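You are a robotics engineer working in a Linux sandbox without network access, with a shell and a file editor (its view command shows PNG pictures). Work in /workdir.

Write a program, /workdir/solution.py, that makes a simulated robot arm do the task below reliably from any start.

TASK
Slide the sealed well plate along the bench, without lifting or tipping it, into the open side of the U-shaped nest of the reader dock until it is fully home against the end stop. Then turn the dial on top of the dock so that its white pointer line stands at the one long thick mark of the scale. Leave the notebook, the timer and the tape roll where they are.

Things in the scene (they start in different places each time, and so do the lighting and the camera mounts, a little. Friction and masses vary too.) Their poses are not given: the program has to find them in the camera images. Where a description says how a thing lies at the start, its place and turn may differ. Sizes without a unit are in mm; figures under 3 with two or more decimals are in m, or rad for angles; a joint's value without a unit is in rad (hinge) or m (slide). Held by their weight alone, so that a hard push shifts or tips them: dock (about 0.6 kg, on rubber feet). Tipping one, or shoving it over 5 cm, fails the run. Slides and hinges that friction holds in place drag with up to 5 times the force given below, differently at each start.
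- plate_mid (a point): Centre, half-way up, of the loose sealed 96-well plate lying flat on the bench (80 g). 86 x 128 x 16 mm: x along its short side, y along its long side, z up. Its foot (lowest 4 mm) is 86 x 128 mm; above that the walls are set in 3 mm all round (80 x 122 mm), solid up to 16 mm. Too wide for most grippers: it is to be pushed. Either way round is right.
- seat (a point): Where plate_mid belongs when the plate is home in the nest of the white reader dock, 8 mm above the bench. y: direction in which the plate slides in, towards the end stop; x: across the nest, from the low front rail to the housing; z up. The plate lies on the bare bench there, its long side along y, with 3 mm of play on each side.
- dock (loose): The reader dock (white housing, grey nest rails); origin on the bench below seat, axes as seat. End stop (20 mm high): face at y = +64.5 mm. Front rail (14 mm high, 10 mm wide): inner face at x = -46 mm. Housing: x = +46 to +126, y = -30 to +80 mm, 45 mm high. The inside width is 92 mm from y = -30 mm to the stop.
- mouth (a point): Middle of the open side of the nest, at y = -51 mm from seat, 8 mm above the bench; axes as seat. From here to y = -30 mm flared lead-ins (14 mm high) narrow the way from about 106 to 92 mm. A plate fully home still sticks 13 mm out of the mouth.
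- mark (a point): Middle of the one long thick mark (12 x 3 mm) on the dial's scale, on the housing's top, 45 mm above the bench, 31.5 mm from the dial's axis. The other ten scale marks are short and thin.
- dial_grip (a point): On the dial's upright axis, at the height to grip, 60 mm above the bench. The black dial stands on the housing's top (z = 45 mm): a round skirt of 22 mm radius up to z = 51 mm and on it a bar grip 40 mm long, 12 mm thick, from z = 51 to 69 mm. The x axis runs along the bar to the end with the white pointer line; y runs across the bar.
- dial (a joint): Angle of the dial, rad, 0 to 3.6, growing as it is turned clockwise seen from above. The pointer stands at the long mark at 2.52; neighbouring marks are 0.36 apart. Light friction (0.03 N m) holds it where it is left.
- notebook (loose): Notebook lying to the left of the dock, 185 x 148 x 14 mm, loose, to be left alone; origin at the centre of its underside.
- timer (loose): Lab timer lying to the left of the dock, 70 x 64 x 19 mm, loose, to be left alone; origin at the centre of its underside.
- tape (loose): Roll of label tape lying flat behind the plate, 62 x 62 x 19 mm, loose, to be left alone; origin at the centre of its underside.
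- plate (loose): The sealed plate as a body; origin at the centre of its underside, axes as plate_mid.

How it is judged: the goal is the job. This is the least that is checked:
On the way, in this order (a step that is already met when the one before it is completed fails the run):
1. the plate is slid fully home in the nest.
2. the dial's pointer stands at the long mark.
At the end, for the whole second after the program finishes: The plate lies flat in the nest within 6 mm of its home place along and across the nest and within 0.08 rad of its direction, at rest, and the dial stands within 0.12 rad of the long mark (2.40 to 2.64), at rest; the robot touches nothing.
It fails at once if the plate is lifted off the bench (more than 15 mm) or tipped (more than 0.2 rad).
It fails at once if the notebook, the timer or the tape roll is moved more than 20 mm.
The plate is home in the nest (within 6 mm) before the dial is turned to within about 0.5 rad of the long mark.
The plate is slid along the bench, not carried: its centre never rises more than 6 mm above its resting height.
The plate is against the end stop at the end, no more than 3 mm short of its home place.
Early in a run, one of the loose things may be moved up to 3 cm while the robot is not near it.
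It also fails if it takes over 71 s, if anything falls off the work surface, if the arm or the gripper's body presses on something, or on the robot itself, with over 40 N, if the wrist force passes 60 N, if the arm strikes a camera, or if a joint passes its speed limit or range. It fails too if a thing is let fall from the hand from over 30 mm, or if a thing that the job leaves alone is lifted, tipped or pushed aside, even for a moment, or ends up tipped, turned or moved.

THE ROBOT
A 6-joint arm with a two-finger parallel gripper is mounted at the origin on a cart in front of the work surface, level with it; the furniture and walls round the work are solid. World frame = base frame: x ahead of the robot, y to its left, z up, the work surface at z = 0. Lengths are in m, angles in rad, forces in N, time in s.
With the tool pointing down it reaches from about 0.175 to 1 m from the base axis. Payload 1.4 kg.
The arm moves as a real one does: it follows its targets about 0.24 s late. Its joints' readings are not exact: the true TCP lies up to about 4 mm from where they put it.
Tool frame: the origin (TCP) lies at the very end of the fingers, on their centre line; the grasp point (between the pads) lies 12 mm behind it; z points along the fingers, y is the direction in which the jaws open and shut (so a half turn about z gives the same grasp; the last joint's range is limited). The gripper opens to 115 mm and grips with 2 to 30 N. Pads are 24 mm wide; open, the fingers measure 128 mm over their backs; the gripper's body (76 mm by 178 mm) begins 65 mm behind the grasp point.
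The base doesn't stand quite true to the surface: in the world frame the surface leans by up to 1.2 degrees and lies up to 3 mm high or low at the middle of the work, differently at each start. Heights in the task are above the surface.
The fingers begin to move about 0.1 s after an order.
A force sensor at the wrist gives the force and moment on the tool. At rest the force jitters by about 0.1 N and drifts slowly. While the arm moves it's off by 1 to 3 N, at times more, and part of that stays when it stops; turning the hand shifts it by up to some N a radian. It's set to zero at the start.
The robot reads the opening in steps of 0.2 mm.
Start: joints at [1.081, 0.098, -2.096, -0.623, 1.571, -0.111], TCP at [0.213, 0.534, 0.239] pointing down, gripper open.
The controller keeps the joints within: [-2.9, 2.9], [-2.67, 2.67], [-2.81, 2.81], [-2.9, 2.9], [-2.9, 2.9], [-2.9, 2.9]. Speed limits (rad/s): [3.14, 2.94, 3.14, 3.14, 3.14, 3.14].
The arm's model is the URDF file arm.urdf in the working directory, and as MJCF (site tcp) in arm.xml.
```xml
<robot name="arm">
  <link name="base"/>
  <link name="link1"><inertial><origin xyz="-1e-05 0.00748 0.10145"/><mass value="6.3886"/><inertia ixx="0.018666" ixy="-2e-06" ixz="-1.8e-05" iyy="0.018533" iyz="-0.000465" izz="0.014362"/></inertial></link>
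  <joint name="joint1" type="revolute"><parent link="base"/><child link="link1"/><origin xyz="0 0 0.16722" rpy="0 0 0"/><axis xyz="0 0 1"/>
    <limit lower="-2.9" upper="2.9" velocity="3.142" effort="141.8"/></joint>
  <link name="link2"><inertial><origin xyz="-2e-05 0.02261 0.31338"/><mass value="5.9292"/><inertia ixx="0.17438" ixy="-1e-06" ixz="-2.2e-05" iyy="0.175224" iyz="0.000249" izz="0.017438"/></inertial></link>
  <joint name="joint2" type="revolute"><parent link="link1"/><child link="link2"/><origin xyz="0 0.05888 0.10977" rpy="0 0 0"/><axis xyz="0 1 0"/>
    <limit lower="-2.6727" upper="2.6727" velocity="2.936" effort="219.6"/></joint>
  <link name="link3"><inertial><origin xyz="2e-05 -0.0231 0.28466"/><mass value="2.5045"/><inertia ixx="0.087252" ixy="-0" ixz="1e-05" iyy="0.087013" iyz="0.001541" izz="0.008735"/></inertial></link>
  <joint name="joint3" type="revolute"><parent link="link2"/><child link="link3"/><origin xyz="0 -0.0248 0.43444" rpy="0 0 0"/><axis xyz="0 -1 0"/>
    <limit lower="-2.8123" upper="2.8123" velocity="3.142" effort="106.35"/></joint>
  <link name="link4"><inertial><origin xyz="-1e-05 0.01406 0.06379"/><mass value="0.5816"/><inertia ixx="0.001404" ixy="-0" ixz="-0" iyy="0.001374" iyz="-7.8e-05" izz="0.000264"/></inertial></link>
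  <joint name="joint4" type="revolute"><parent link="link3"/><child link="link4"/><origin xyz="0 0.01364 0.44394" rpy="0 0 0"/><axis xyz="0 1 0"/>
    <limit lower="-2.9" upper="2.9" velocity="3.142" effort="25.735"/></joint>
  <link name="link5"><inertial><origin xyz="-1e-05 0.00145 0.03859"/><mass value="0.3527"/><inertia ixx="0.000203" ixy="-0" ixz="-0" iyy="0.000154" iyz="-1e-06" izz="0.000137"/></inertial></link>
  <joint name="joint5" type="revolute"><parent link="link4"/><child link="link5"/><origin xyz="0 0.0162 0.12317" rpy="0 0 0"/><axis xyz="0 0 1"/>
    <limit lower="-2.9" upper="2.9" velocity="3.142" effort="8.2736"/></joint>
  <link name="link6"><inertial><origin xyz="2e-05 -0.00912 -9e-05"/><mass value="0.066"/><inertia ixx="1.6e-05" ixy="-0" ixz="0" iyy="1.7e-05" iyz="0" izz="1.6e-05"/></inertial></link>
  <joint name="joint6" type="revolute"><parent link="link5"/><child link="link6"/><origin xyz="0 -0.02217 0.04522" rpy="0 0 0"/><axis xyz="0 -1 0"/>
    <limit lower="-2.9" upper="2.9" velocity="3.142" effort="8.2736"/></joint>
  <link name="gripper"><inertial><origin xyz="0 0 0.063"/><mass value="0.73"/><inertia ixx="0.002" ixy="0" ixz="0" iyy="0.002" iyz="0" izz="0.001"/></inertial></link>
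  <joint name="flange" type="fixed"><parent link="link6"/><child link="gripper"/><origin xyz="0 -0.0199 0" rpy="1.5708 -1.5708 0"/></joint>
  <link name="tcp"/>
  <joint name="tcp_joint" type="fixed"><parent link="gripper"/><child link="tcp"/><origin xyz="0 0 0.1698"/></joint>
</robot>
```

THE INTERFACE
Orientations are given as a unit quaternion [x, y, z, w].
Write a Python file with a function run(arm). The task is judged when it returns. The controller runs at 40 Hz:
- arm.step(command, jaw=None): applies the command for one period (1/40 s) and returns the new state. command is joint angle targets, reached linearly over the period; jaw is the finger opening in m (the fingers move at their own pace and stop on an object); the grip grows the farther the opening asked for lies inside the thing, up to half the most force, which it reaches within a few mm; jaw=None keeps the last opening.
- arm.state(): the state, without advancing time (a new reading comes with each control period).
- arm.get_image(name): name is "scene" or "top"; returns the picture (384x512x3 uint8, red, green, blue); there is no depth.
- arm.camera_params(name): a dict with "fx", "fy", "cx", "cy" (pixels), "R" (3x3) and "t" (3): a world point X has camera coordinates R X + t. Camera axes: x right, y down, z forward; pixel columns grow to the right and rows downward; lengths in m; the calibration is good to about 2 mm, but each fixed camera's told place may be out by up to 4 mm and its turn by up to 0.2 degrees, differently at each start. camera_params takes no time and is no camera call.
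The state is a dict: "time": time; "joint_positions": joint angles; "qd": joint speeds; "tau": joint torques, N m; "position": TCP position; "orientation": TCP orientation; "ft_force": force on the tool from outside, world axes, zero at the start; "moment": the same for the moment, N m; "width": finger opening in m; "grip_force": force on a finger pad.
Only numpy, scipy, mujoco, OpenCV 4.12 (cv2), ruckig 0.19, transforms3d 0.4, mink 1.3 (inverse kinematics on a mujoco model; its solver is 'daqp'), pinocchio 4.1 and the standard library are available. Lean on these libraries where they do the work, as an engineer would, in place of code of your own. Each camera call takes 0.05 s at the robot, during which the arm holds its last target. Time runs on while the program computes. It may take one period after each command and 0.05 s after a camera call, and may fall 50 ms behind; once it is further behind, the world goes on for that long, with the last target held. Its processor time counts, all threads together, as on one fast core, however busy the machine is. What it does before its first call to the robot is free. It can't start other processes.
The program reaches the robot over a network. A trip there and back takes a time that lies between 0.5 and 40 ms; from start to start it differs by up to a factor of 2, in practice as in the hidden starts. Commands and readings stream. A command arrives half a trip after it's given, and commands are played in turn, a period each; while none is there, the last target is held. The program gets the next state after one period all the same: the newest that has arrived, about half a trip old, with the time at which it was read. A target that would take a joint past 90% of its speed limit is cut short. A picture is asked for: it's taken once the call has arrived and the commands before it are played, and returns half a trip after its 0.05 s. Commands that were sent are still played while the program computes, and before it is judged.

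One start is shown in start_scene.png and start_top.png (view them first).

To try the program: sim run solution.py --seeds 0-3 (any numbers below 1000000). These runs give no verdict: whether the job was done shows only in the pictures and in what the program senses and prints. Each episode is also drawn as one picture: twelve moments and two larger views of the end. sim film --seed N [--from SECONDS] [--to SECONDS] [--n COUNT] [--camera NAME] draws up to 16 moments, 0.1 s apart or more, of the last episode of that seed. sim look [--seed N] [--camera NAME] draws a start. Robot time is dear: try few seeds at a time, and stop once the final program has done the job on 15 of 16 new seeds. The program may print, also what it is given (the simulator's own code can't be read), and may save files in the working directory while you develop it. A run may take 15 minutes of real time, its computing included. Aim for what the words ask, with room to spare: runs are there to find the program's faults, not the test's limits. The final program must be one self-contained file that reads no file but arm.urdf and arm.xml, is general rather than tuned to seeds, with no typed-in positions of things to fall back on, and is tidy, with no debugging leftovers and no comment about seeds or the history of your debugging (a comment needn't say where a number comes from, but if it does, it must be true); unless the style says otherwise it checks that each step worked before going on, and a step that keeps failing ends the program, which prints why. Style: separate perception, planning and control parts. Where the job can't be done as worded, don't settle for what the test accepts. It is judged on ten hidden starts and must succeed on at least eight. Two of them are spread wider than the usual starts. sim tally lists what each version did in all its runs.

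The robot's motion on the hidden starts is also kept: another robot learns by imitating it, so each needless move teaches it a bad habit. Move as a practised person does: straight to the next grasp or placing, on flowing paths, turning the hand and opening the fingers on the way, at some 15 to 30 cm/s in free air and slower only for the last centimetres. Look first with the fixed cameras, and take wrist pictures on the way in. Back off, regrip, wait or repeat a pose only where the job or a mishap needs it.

View /workdir/start_scene.png

View /workdir/start_top.png

```bash
cd /workdir; ls -la; cat arm.xml; sim --help; nproc
```

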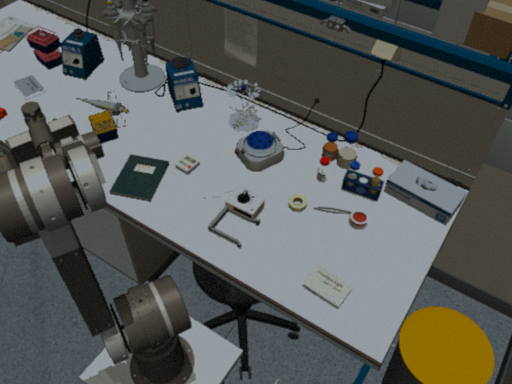

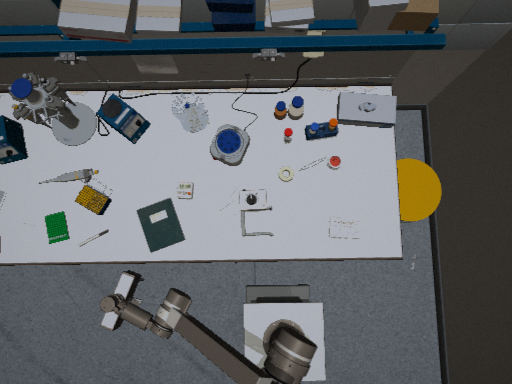

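```text
total 644
drwxr-xr-x  3 agent agent   4096 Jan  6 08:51 .
drwxr-xr-x 23 root  root    4096 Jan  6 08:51 ..
-rw-r--r--  1 agent agent   3050 Jan  1  1970 arm.urdf
-rw-r--r--  1 agent agent   2087 Jan  1  1970 arm.xml
drwxr-xr-x  2 agent agent   4096 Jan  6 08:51 pics
-rw-r--r--  1 agent agent 335661 Jan  1  1970 start_scene.png
-rw-r--r--  1 agent agent 302367 Jan  1  1970 start_top.png
<mujoco model="arm">
  <compiler angle="radian" eulerseq="XYZ"/>
  <worldbody>
    <body name="link1" pos="0 0 0.16722" euler="0 0 0">
      <joint name="joint1" axis="0 0 1" range="-2.9 2.9" armature="4.1"/>
      <inertial pos="-1e-05 0.00748 0.10145" mass="6.3886" fullinertia="0.018666 0.018533 0.014362 -2e-06 -1.8e-05 -0.000465"/>
      <body name="link2" pos="0 0.05888 0.10977" euler="0 0 0">
        <joint name="joint2" axis="0 1 0" range="-2.6727 2.6727" armature="10.9"/>
        <inertial pos="-2e-05 0.02261 0.31338" mass="5.9292" fullinertia="0.17438 0.175224 0.017438 -1e-06 -2.2e-05 0.000249"/>
        <body name="link3" pos="0 -0.0248 0.43444" euler="0 0 0">
          <joint name="joint3" axis="0 -1 0" range="-2.8123 2.8123" armature="3.72"/>
          <inertial pos="2e-05 -0.0231 0.28466" mass="2.5045" fullinertia="0.087252 0.087013 0.008735 -0 1e-05 0.001541"/>
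          <body name="link4" pos="0 0.01364 0.44394" euler="0 0 0">
            <joint name="joint4" axis="0 1 0" range="-2.9 2.9" armature="0.237"/>
            <inertial pos="-1e-05 0.01406 0.06379" mass="0.5816" fullinertia="0.001404 0.001374 0.000264 -0 -0 -7.8e-05"/>
            <body name="link5" pos="0 0.0162 0.12317" euler="0 0 0">
              <joint name="joint5" axis="0 0 1" range="-2.9 2.9" armature="0.0234"/>
              <inertial pos="-1e-05 0.00145 0.03859" mass="0.3527" fullinertia="0.000203 0.000154 0.000137 -0 -0 -1e-06"/>
              <body name="link6" pos="0 -0.02217 0.04522" euler="0 0 0">
                <joint name="joint6" axis="0 -1 0" range="-2.9 2.9" armature="0.0195"/>
                <inertial pos="2e-05 -0.00912 -9e-05" mass="0.066" fullinertia="1.6e-05 1.7e-05 1.6e-05 -0 0 0"/>
                <body name="gripper" pos="0 -0.0199 0" euler="1.5708 -1.5708 0">
                  <inertial pos="0 0 0.063" mass="0.73" diaginertia="0.002 0.002 0.001"/>
                  <site name="tcp" pos="0 0 0.1698"/>
                </body>
              </body>
            </body>
          </body>
        </body>
      </body>
    </body>
  </worldbody>
</mujoco>usage: sim [-h] {run,look,film,tally} ...

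positional arguments:
  {run,look,film,tally}

options:
  -h, --help            show this help message and exit
4
```

```bash
cd /workdir; sim run -h; sim look -h; sim film -h; ls pics; python -c "
import cv2
a=cv2.imread('start_top.png');b=cv2.imread('start_scene.png');print(a.shape)
a=cv2.resize(a[160:270,210:380],None,fx=7,fy=7,interpolation=cv2.INTER_CUBIC)
b=cv2.resize(b[180:315,195:365],None,fx=7,fy=7,interpolation=cv2.INTER_CUBIC)
import numpy as np
cv2.imwrite('/tmp/z.png',np.vstack([a,b]))"
```

View /tmp/z.png

```text
usage: sim run [-h] [--seeds SEEDS] [--film] program

positional arguments:
  program

options:
  -h, --help     show this help message and exit
  --seeds SEEDS
  --film
usage: sim look [-h] [--seed SEED] [--camera CAMERA]

options:
  -h, --help       show this help message and exit
  --seed SEED
  --camera CAMERA
usage: sim film [-h] [--seed SEED] [--from START] [--to STOP] [--n N]
                [--camera CAMERA]

options:
  -h, --help       show this help message and exit
  --seed SEED
  --from START
  --to STOP
  --n N
  --camera CAMERA
(384, 512, 3)
```

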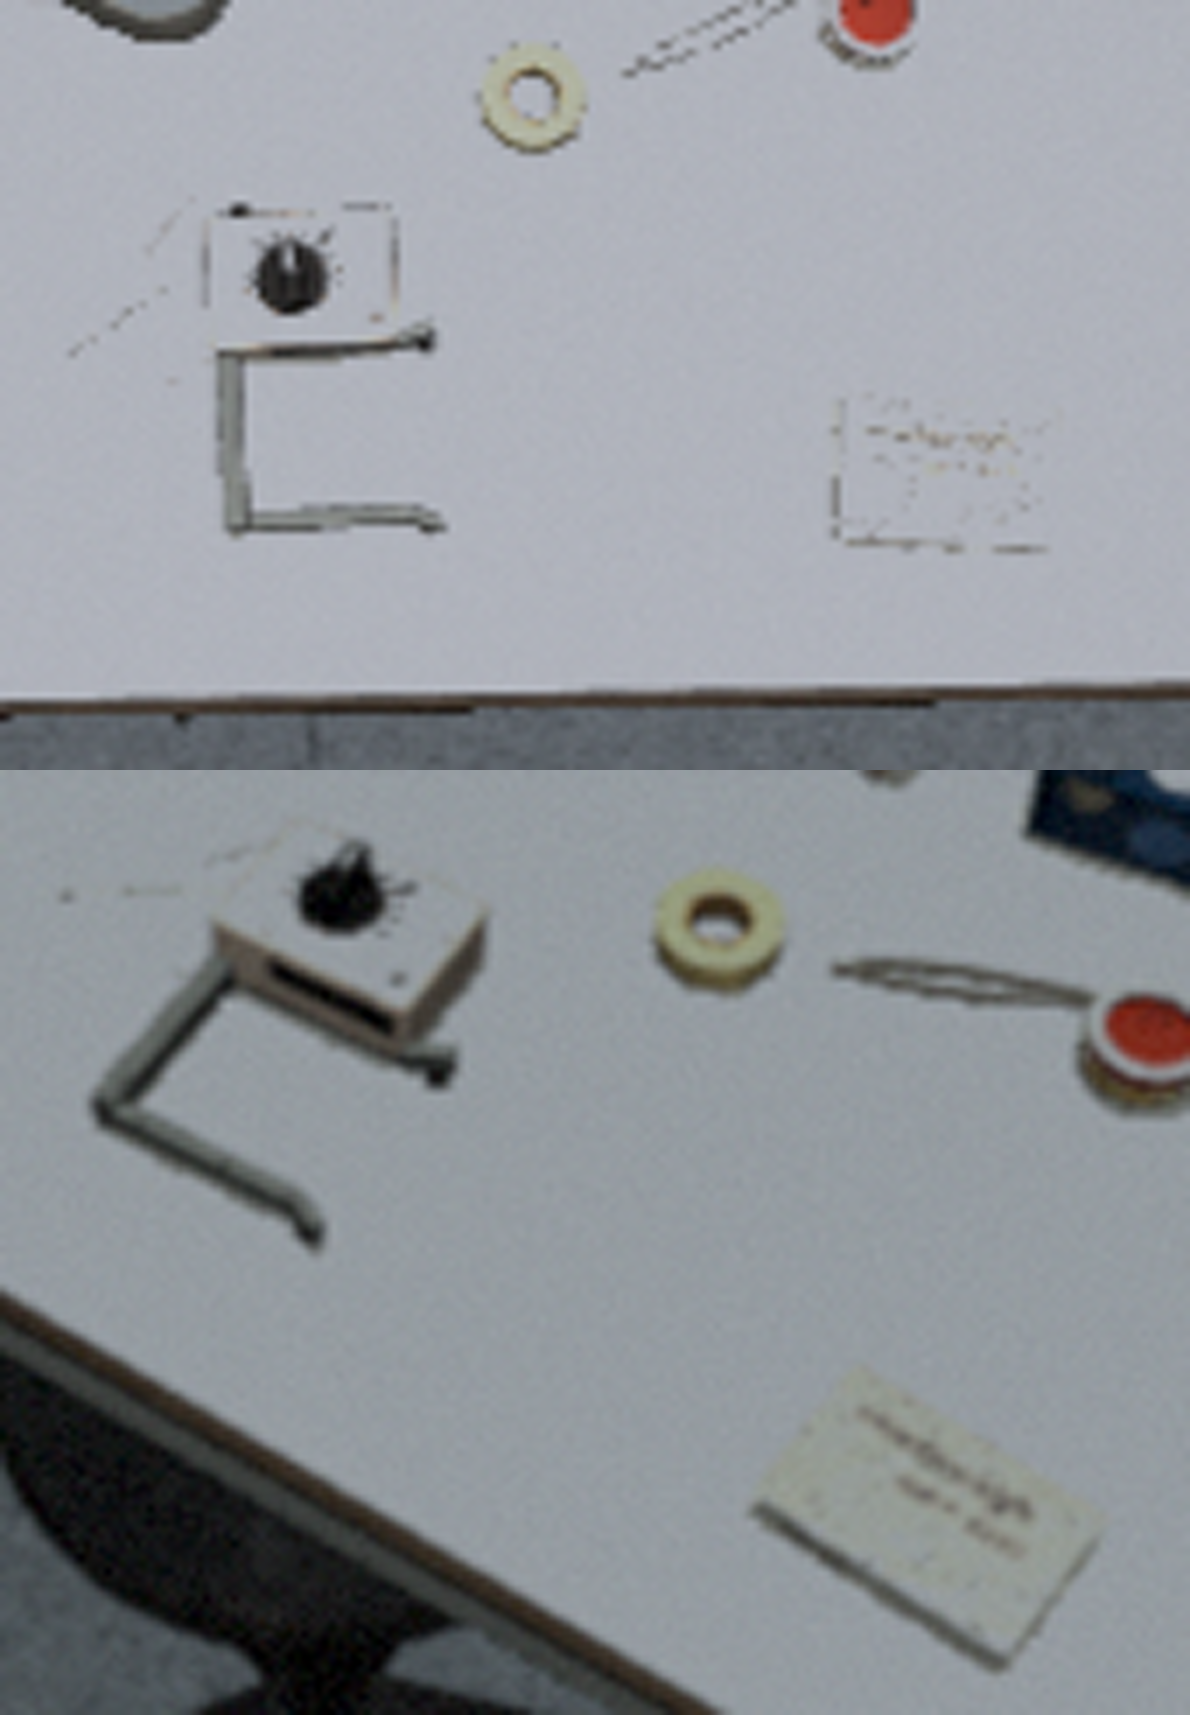

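```bash
cd /workdir; mkdir -p data; time sim look --seed 1; sim look --seed 1 --camera top; ls -la pics
cat > cap.py <<'E'
import numpy as np, pickle, time, os
def run(arm):
    d={}
    for n in ('scene','top'):
        d[n]=[arm.get_image(n) for _ in range(4)]
        d[n+'_p']=arm.camera_params(n)
    d['state']=arm.state()
    print(d['scene_p'],d['top_p'],d['state'])
    pickle.dump(d,open('data/cap_%d.pkl'%int(abs(d['top_p']['t'][0])*1e8),'wb'))
    print('file',int(abs(d['top_p']['t'][0])*1e8))
E
time sim run cap.py --seeds 0-1; ls data pics
```

```text
picture: /workdir/pics/look_1.png
picture: /workdir/pics/look_2.png
total 632
drwxr-xr-x 2 agent agent   4096 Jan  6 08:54 .
drwxr-xr-x 4 agent agent   4096 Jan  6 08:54 ..
-rw-r--r-- 1 agent agent 332018 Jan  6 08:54 look_1.png
-rw-r--r-- 1 agent agent 302312 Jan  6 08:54 look_2.png
seed 0: ran (1.95 s)
  peaks (forces smoothed over 0.04 s; joint_speed as a share of its limit): {'wrist_N': 0.02, 'joint_speed': 0.0}
  printed:
    {'fx': 507.63820448061335, 'fy': 507.63820448061335, 'cx': 256.0423661379742, 'cy': 191.20336513025873, 'R': array([[ 0.51154442, -0.85867864, -0.03151652],
           [-0.65995264, -0.36913886, -0.65436917],
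           [ 0.55025886,  0.35553831, -0.75551816]]), 't': array([-0.22303797,  0.44337436,  1.34592404])} {'fx': 419.49290325675275, 'fy': 419.49290325675275, 'cx': 259.24374899393985, 'cy': 190.6026124523241, 'R': array([[ 0.0040576 , -0.99994934, -0.00921211],
           [-0.99085691, -0.00277804, -0.13488833],
           [ 0.1348559 ,  0.0096752 , -0.99081798]]), 't': array([0.10160656, 0.59637541, 1.65717601])} {'time': 0.6333, 'joint_positions': array([ 1.08060285,  0.0978999 , -2.09570137, -0.62241948,  1.57080386,
           -0.11139953]), 'qd': array([ 0.00055347,  0.00071847, -0.00022956,  0.00294317,  0.00011273,
            0.00043964]), 'tau': array([-4.34529704e-02, -2.13521704e+01,  1.51327388e+01, -2.26278003e+00,
           -3.60807348e-03, -1.13496999e-02]), 'position': array([0.21260018, 0.53417201, 0.23845765]), 'orientation': array([ 8.27586895e-01,  5.61337594e-01, -1.72296334e-04,  8.64501981e-05]), 'ft_force': array([-0.06388951, -0.01921603, -0.0561038 ]), 'moment': array([-0.00320084,  0.00035279,  0.00340237]), 'grip_force': 0.0, 'width': 0.115107}
    file 10160656
seed 1: ran (1.94 s)
  peaks (forces smoothed over 0.04 s; joint_speed as a share of its limit): {'wrist_N': 0.02, 'joint_speed': 0.0}
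  printed:
    {'fx': 507.63820448061335, 'fy': 507.63820448061335, 'cx': 256.0423661379742, 'cy': 191.20336513025873, 'R': array([[ 0.52680231, -0.84991651, -0.01101121],
           [-0.65215863, -0.39585027, -0.64652276],
           [ 0.54513158,  0.34777075, -0.76281523]]), 't': array([-0.23052995,  0.47461358,  1.33587134])} {'fx': 419.49290325675275, 'fy': 419.49290325675275, 'cx': 259.24374899393985, 'cy': 190.6026124523241, 'R': array([[-0.01919627, -0.99980318,  0.00501087],
           [-0.99487548,  0.01860357, -0.09938151],
           [ 0.09926873, -0.00689295, -0.99503679]]), 't': array([0.09582775, 0.56433102, 1.67346883])} {'time': 0.625, 'joint_positions': array([ 1.08061063,  0.09857504, -2.09716191, -0.6224352 ,  1.57080566,
           -0.11140111]), 'qd': array([ 0.00041658, -0.00070847, -0.00091936, -0.000298  ,  0.0003259 ,
           -0.00030543]), 'tau': array([-3.08587617e-01, -1.74192271e+01,  1.41538086e+01, -2.28718426e+00,
           -1.87664784e-02, -7.87794733e-07]), 'position': array([0.21226065, 0.53354599, 0.23730304]), 'orientation': array([ 8.27583636e-01,  5.61341033e-01, -1.11064759e-03,  5.79454954e-04]), 'ft_force': array([ 0.10191759,  0.07744532, -0.07922971]), 'moment': array([ 0.00246421,  0.0060851 , -0.00077594]), 'grip_force': 0.0, 'width': 0.115107}
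    file 9582775
2 run
data:
cap_10160656.pkl
cap_9582775.pkl

pics:
look_1.png
look_2.png

real	0m9.597s
user	0m0.038s
sys	0m0.004s

real	0m10.555s
user	0m0.030s
sys	0m0.008s
```

```bash
cd /workdir; cat > cap.py <<'E'
import numpy as np, pickle, time, os
def run(arm):
    d={}
    for n in ('scene','top'):
        d[n]=[arm.get_image(n) for _ in range(4)]
        d[n+'_p']=arm.camera_params(n)
    k=int(abs(d['top_p']['t'][0])*1e8)
    pickle.dump(d,open('data/cap_%d.pkl'%k,'wb'))
    print('file',k)
E
mv data/cap_10160656.pkl data/s0.pkl; mv data/cap_9582775.pkl data/s1.pkl
sim run cap.py --seeds 2-19 > log.txt; python - <<'E'
import re,os
t=open('log.txt').read()
for s,k in re.findall(r'seed (\d+):.*?file (\d+)',t,re.S): os.rename(f'data/cap_{k}.pkl',f'data/s{s}.pkl')
E
ls data
cat > rect.py <<'E'
import numpy as np,cv2,pickle,sys
def rect(img,p,z=0,x0=0.25,x1=0.8,y0=-0.5,y1=0.45,res=0.0015):
    X,Y=np.meshgrid(np.arange(x1,x0,-res),np.arange(y1,y0,-res),indexing='ij')
    P=np.stack([X,Y,X*0+z],-1)@p['R'].T+p['t']
    return cv2.remap(img,(P[...,0]/P[...,2]*p['fx']+p['cx']).astype('f'),(P[...,1]/P[...,2]*p['fy']+p['cy']).astype('f'),cv2.INTER_CUBIC)
if __name__=='__main__':
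  for k in range(2):
    rows=[]
    for s in range(k*10,k*10+10):
        d=pickle.load(open(f'data/s{s}.pkl','rb'))
        rows.append(np.hstack([rect(np.mean(d[n],0).astype('f'),d[n+'_p'],res=0.002) for n in('scene','top')]))
    im=np.vstack([np.hstack(rows[i:i+2]) for i in range(0,10,2)])
    cv2.imwrite(f'/tmp/r{k}.png',im[...,::-1].clip(0,255).astype('u1'))
E
python rect.py
```

View /tmp/r0.png

View /tmp/r1.png

```text
s0.pkl
s1.pkl
s10.pkl
s11.pkl
s12.pkl
s13.pkl
s14.pkl
s15.pkl
s16.pkl
s17.pkl
s18.pkl
s19.pkl
s2.pkl
s3.pkl
s4.pkl
s5.pkl
s6.pkl
s7.pkl
s8.pkl
s9.pkl
```

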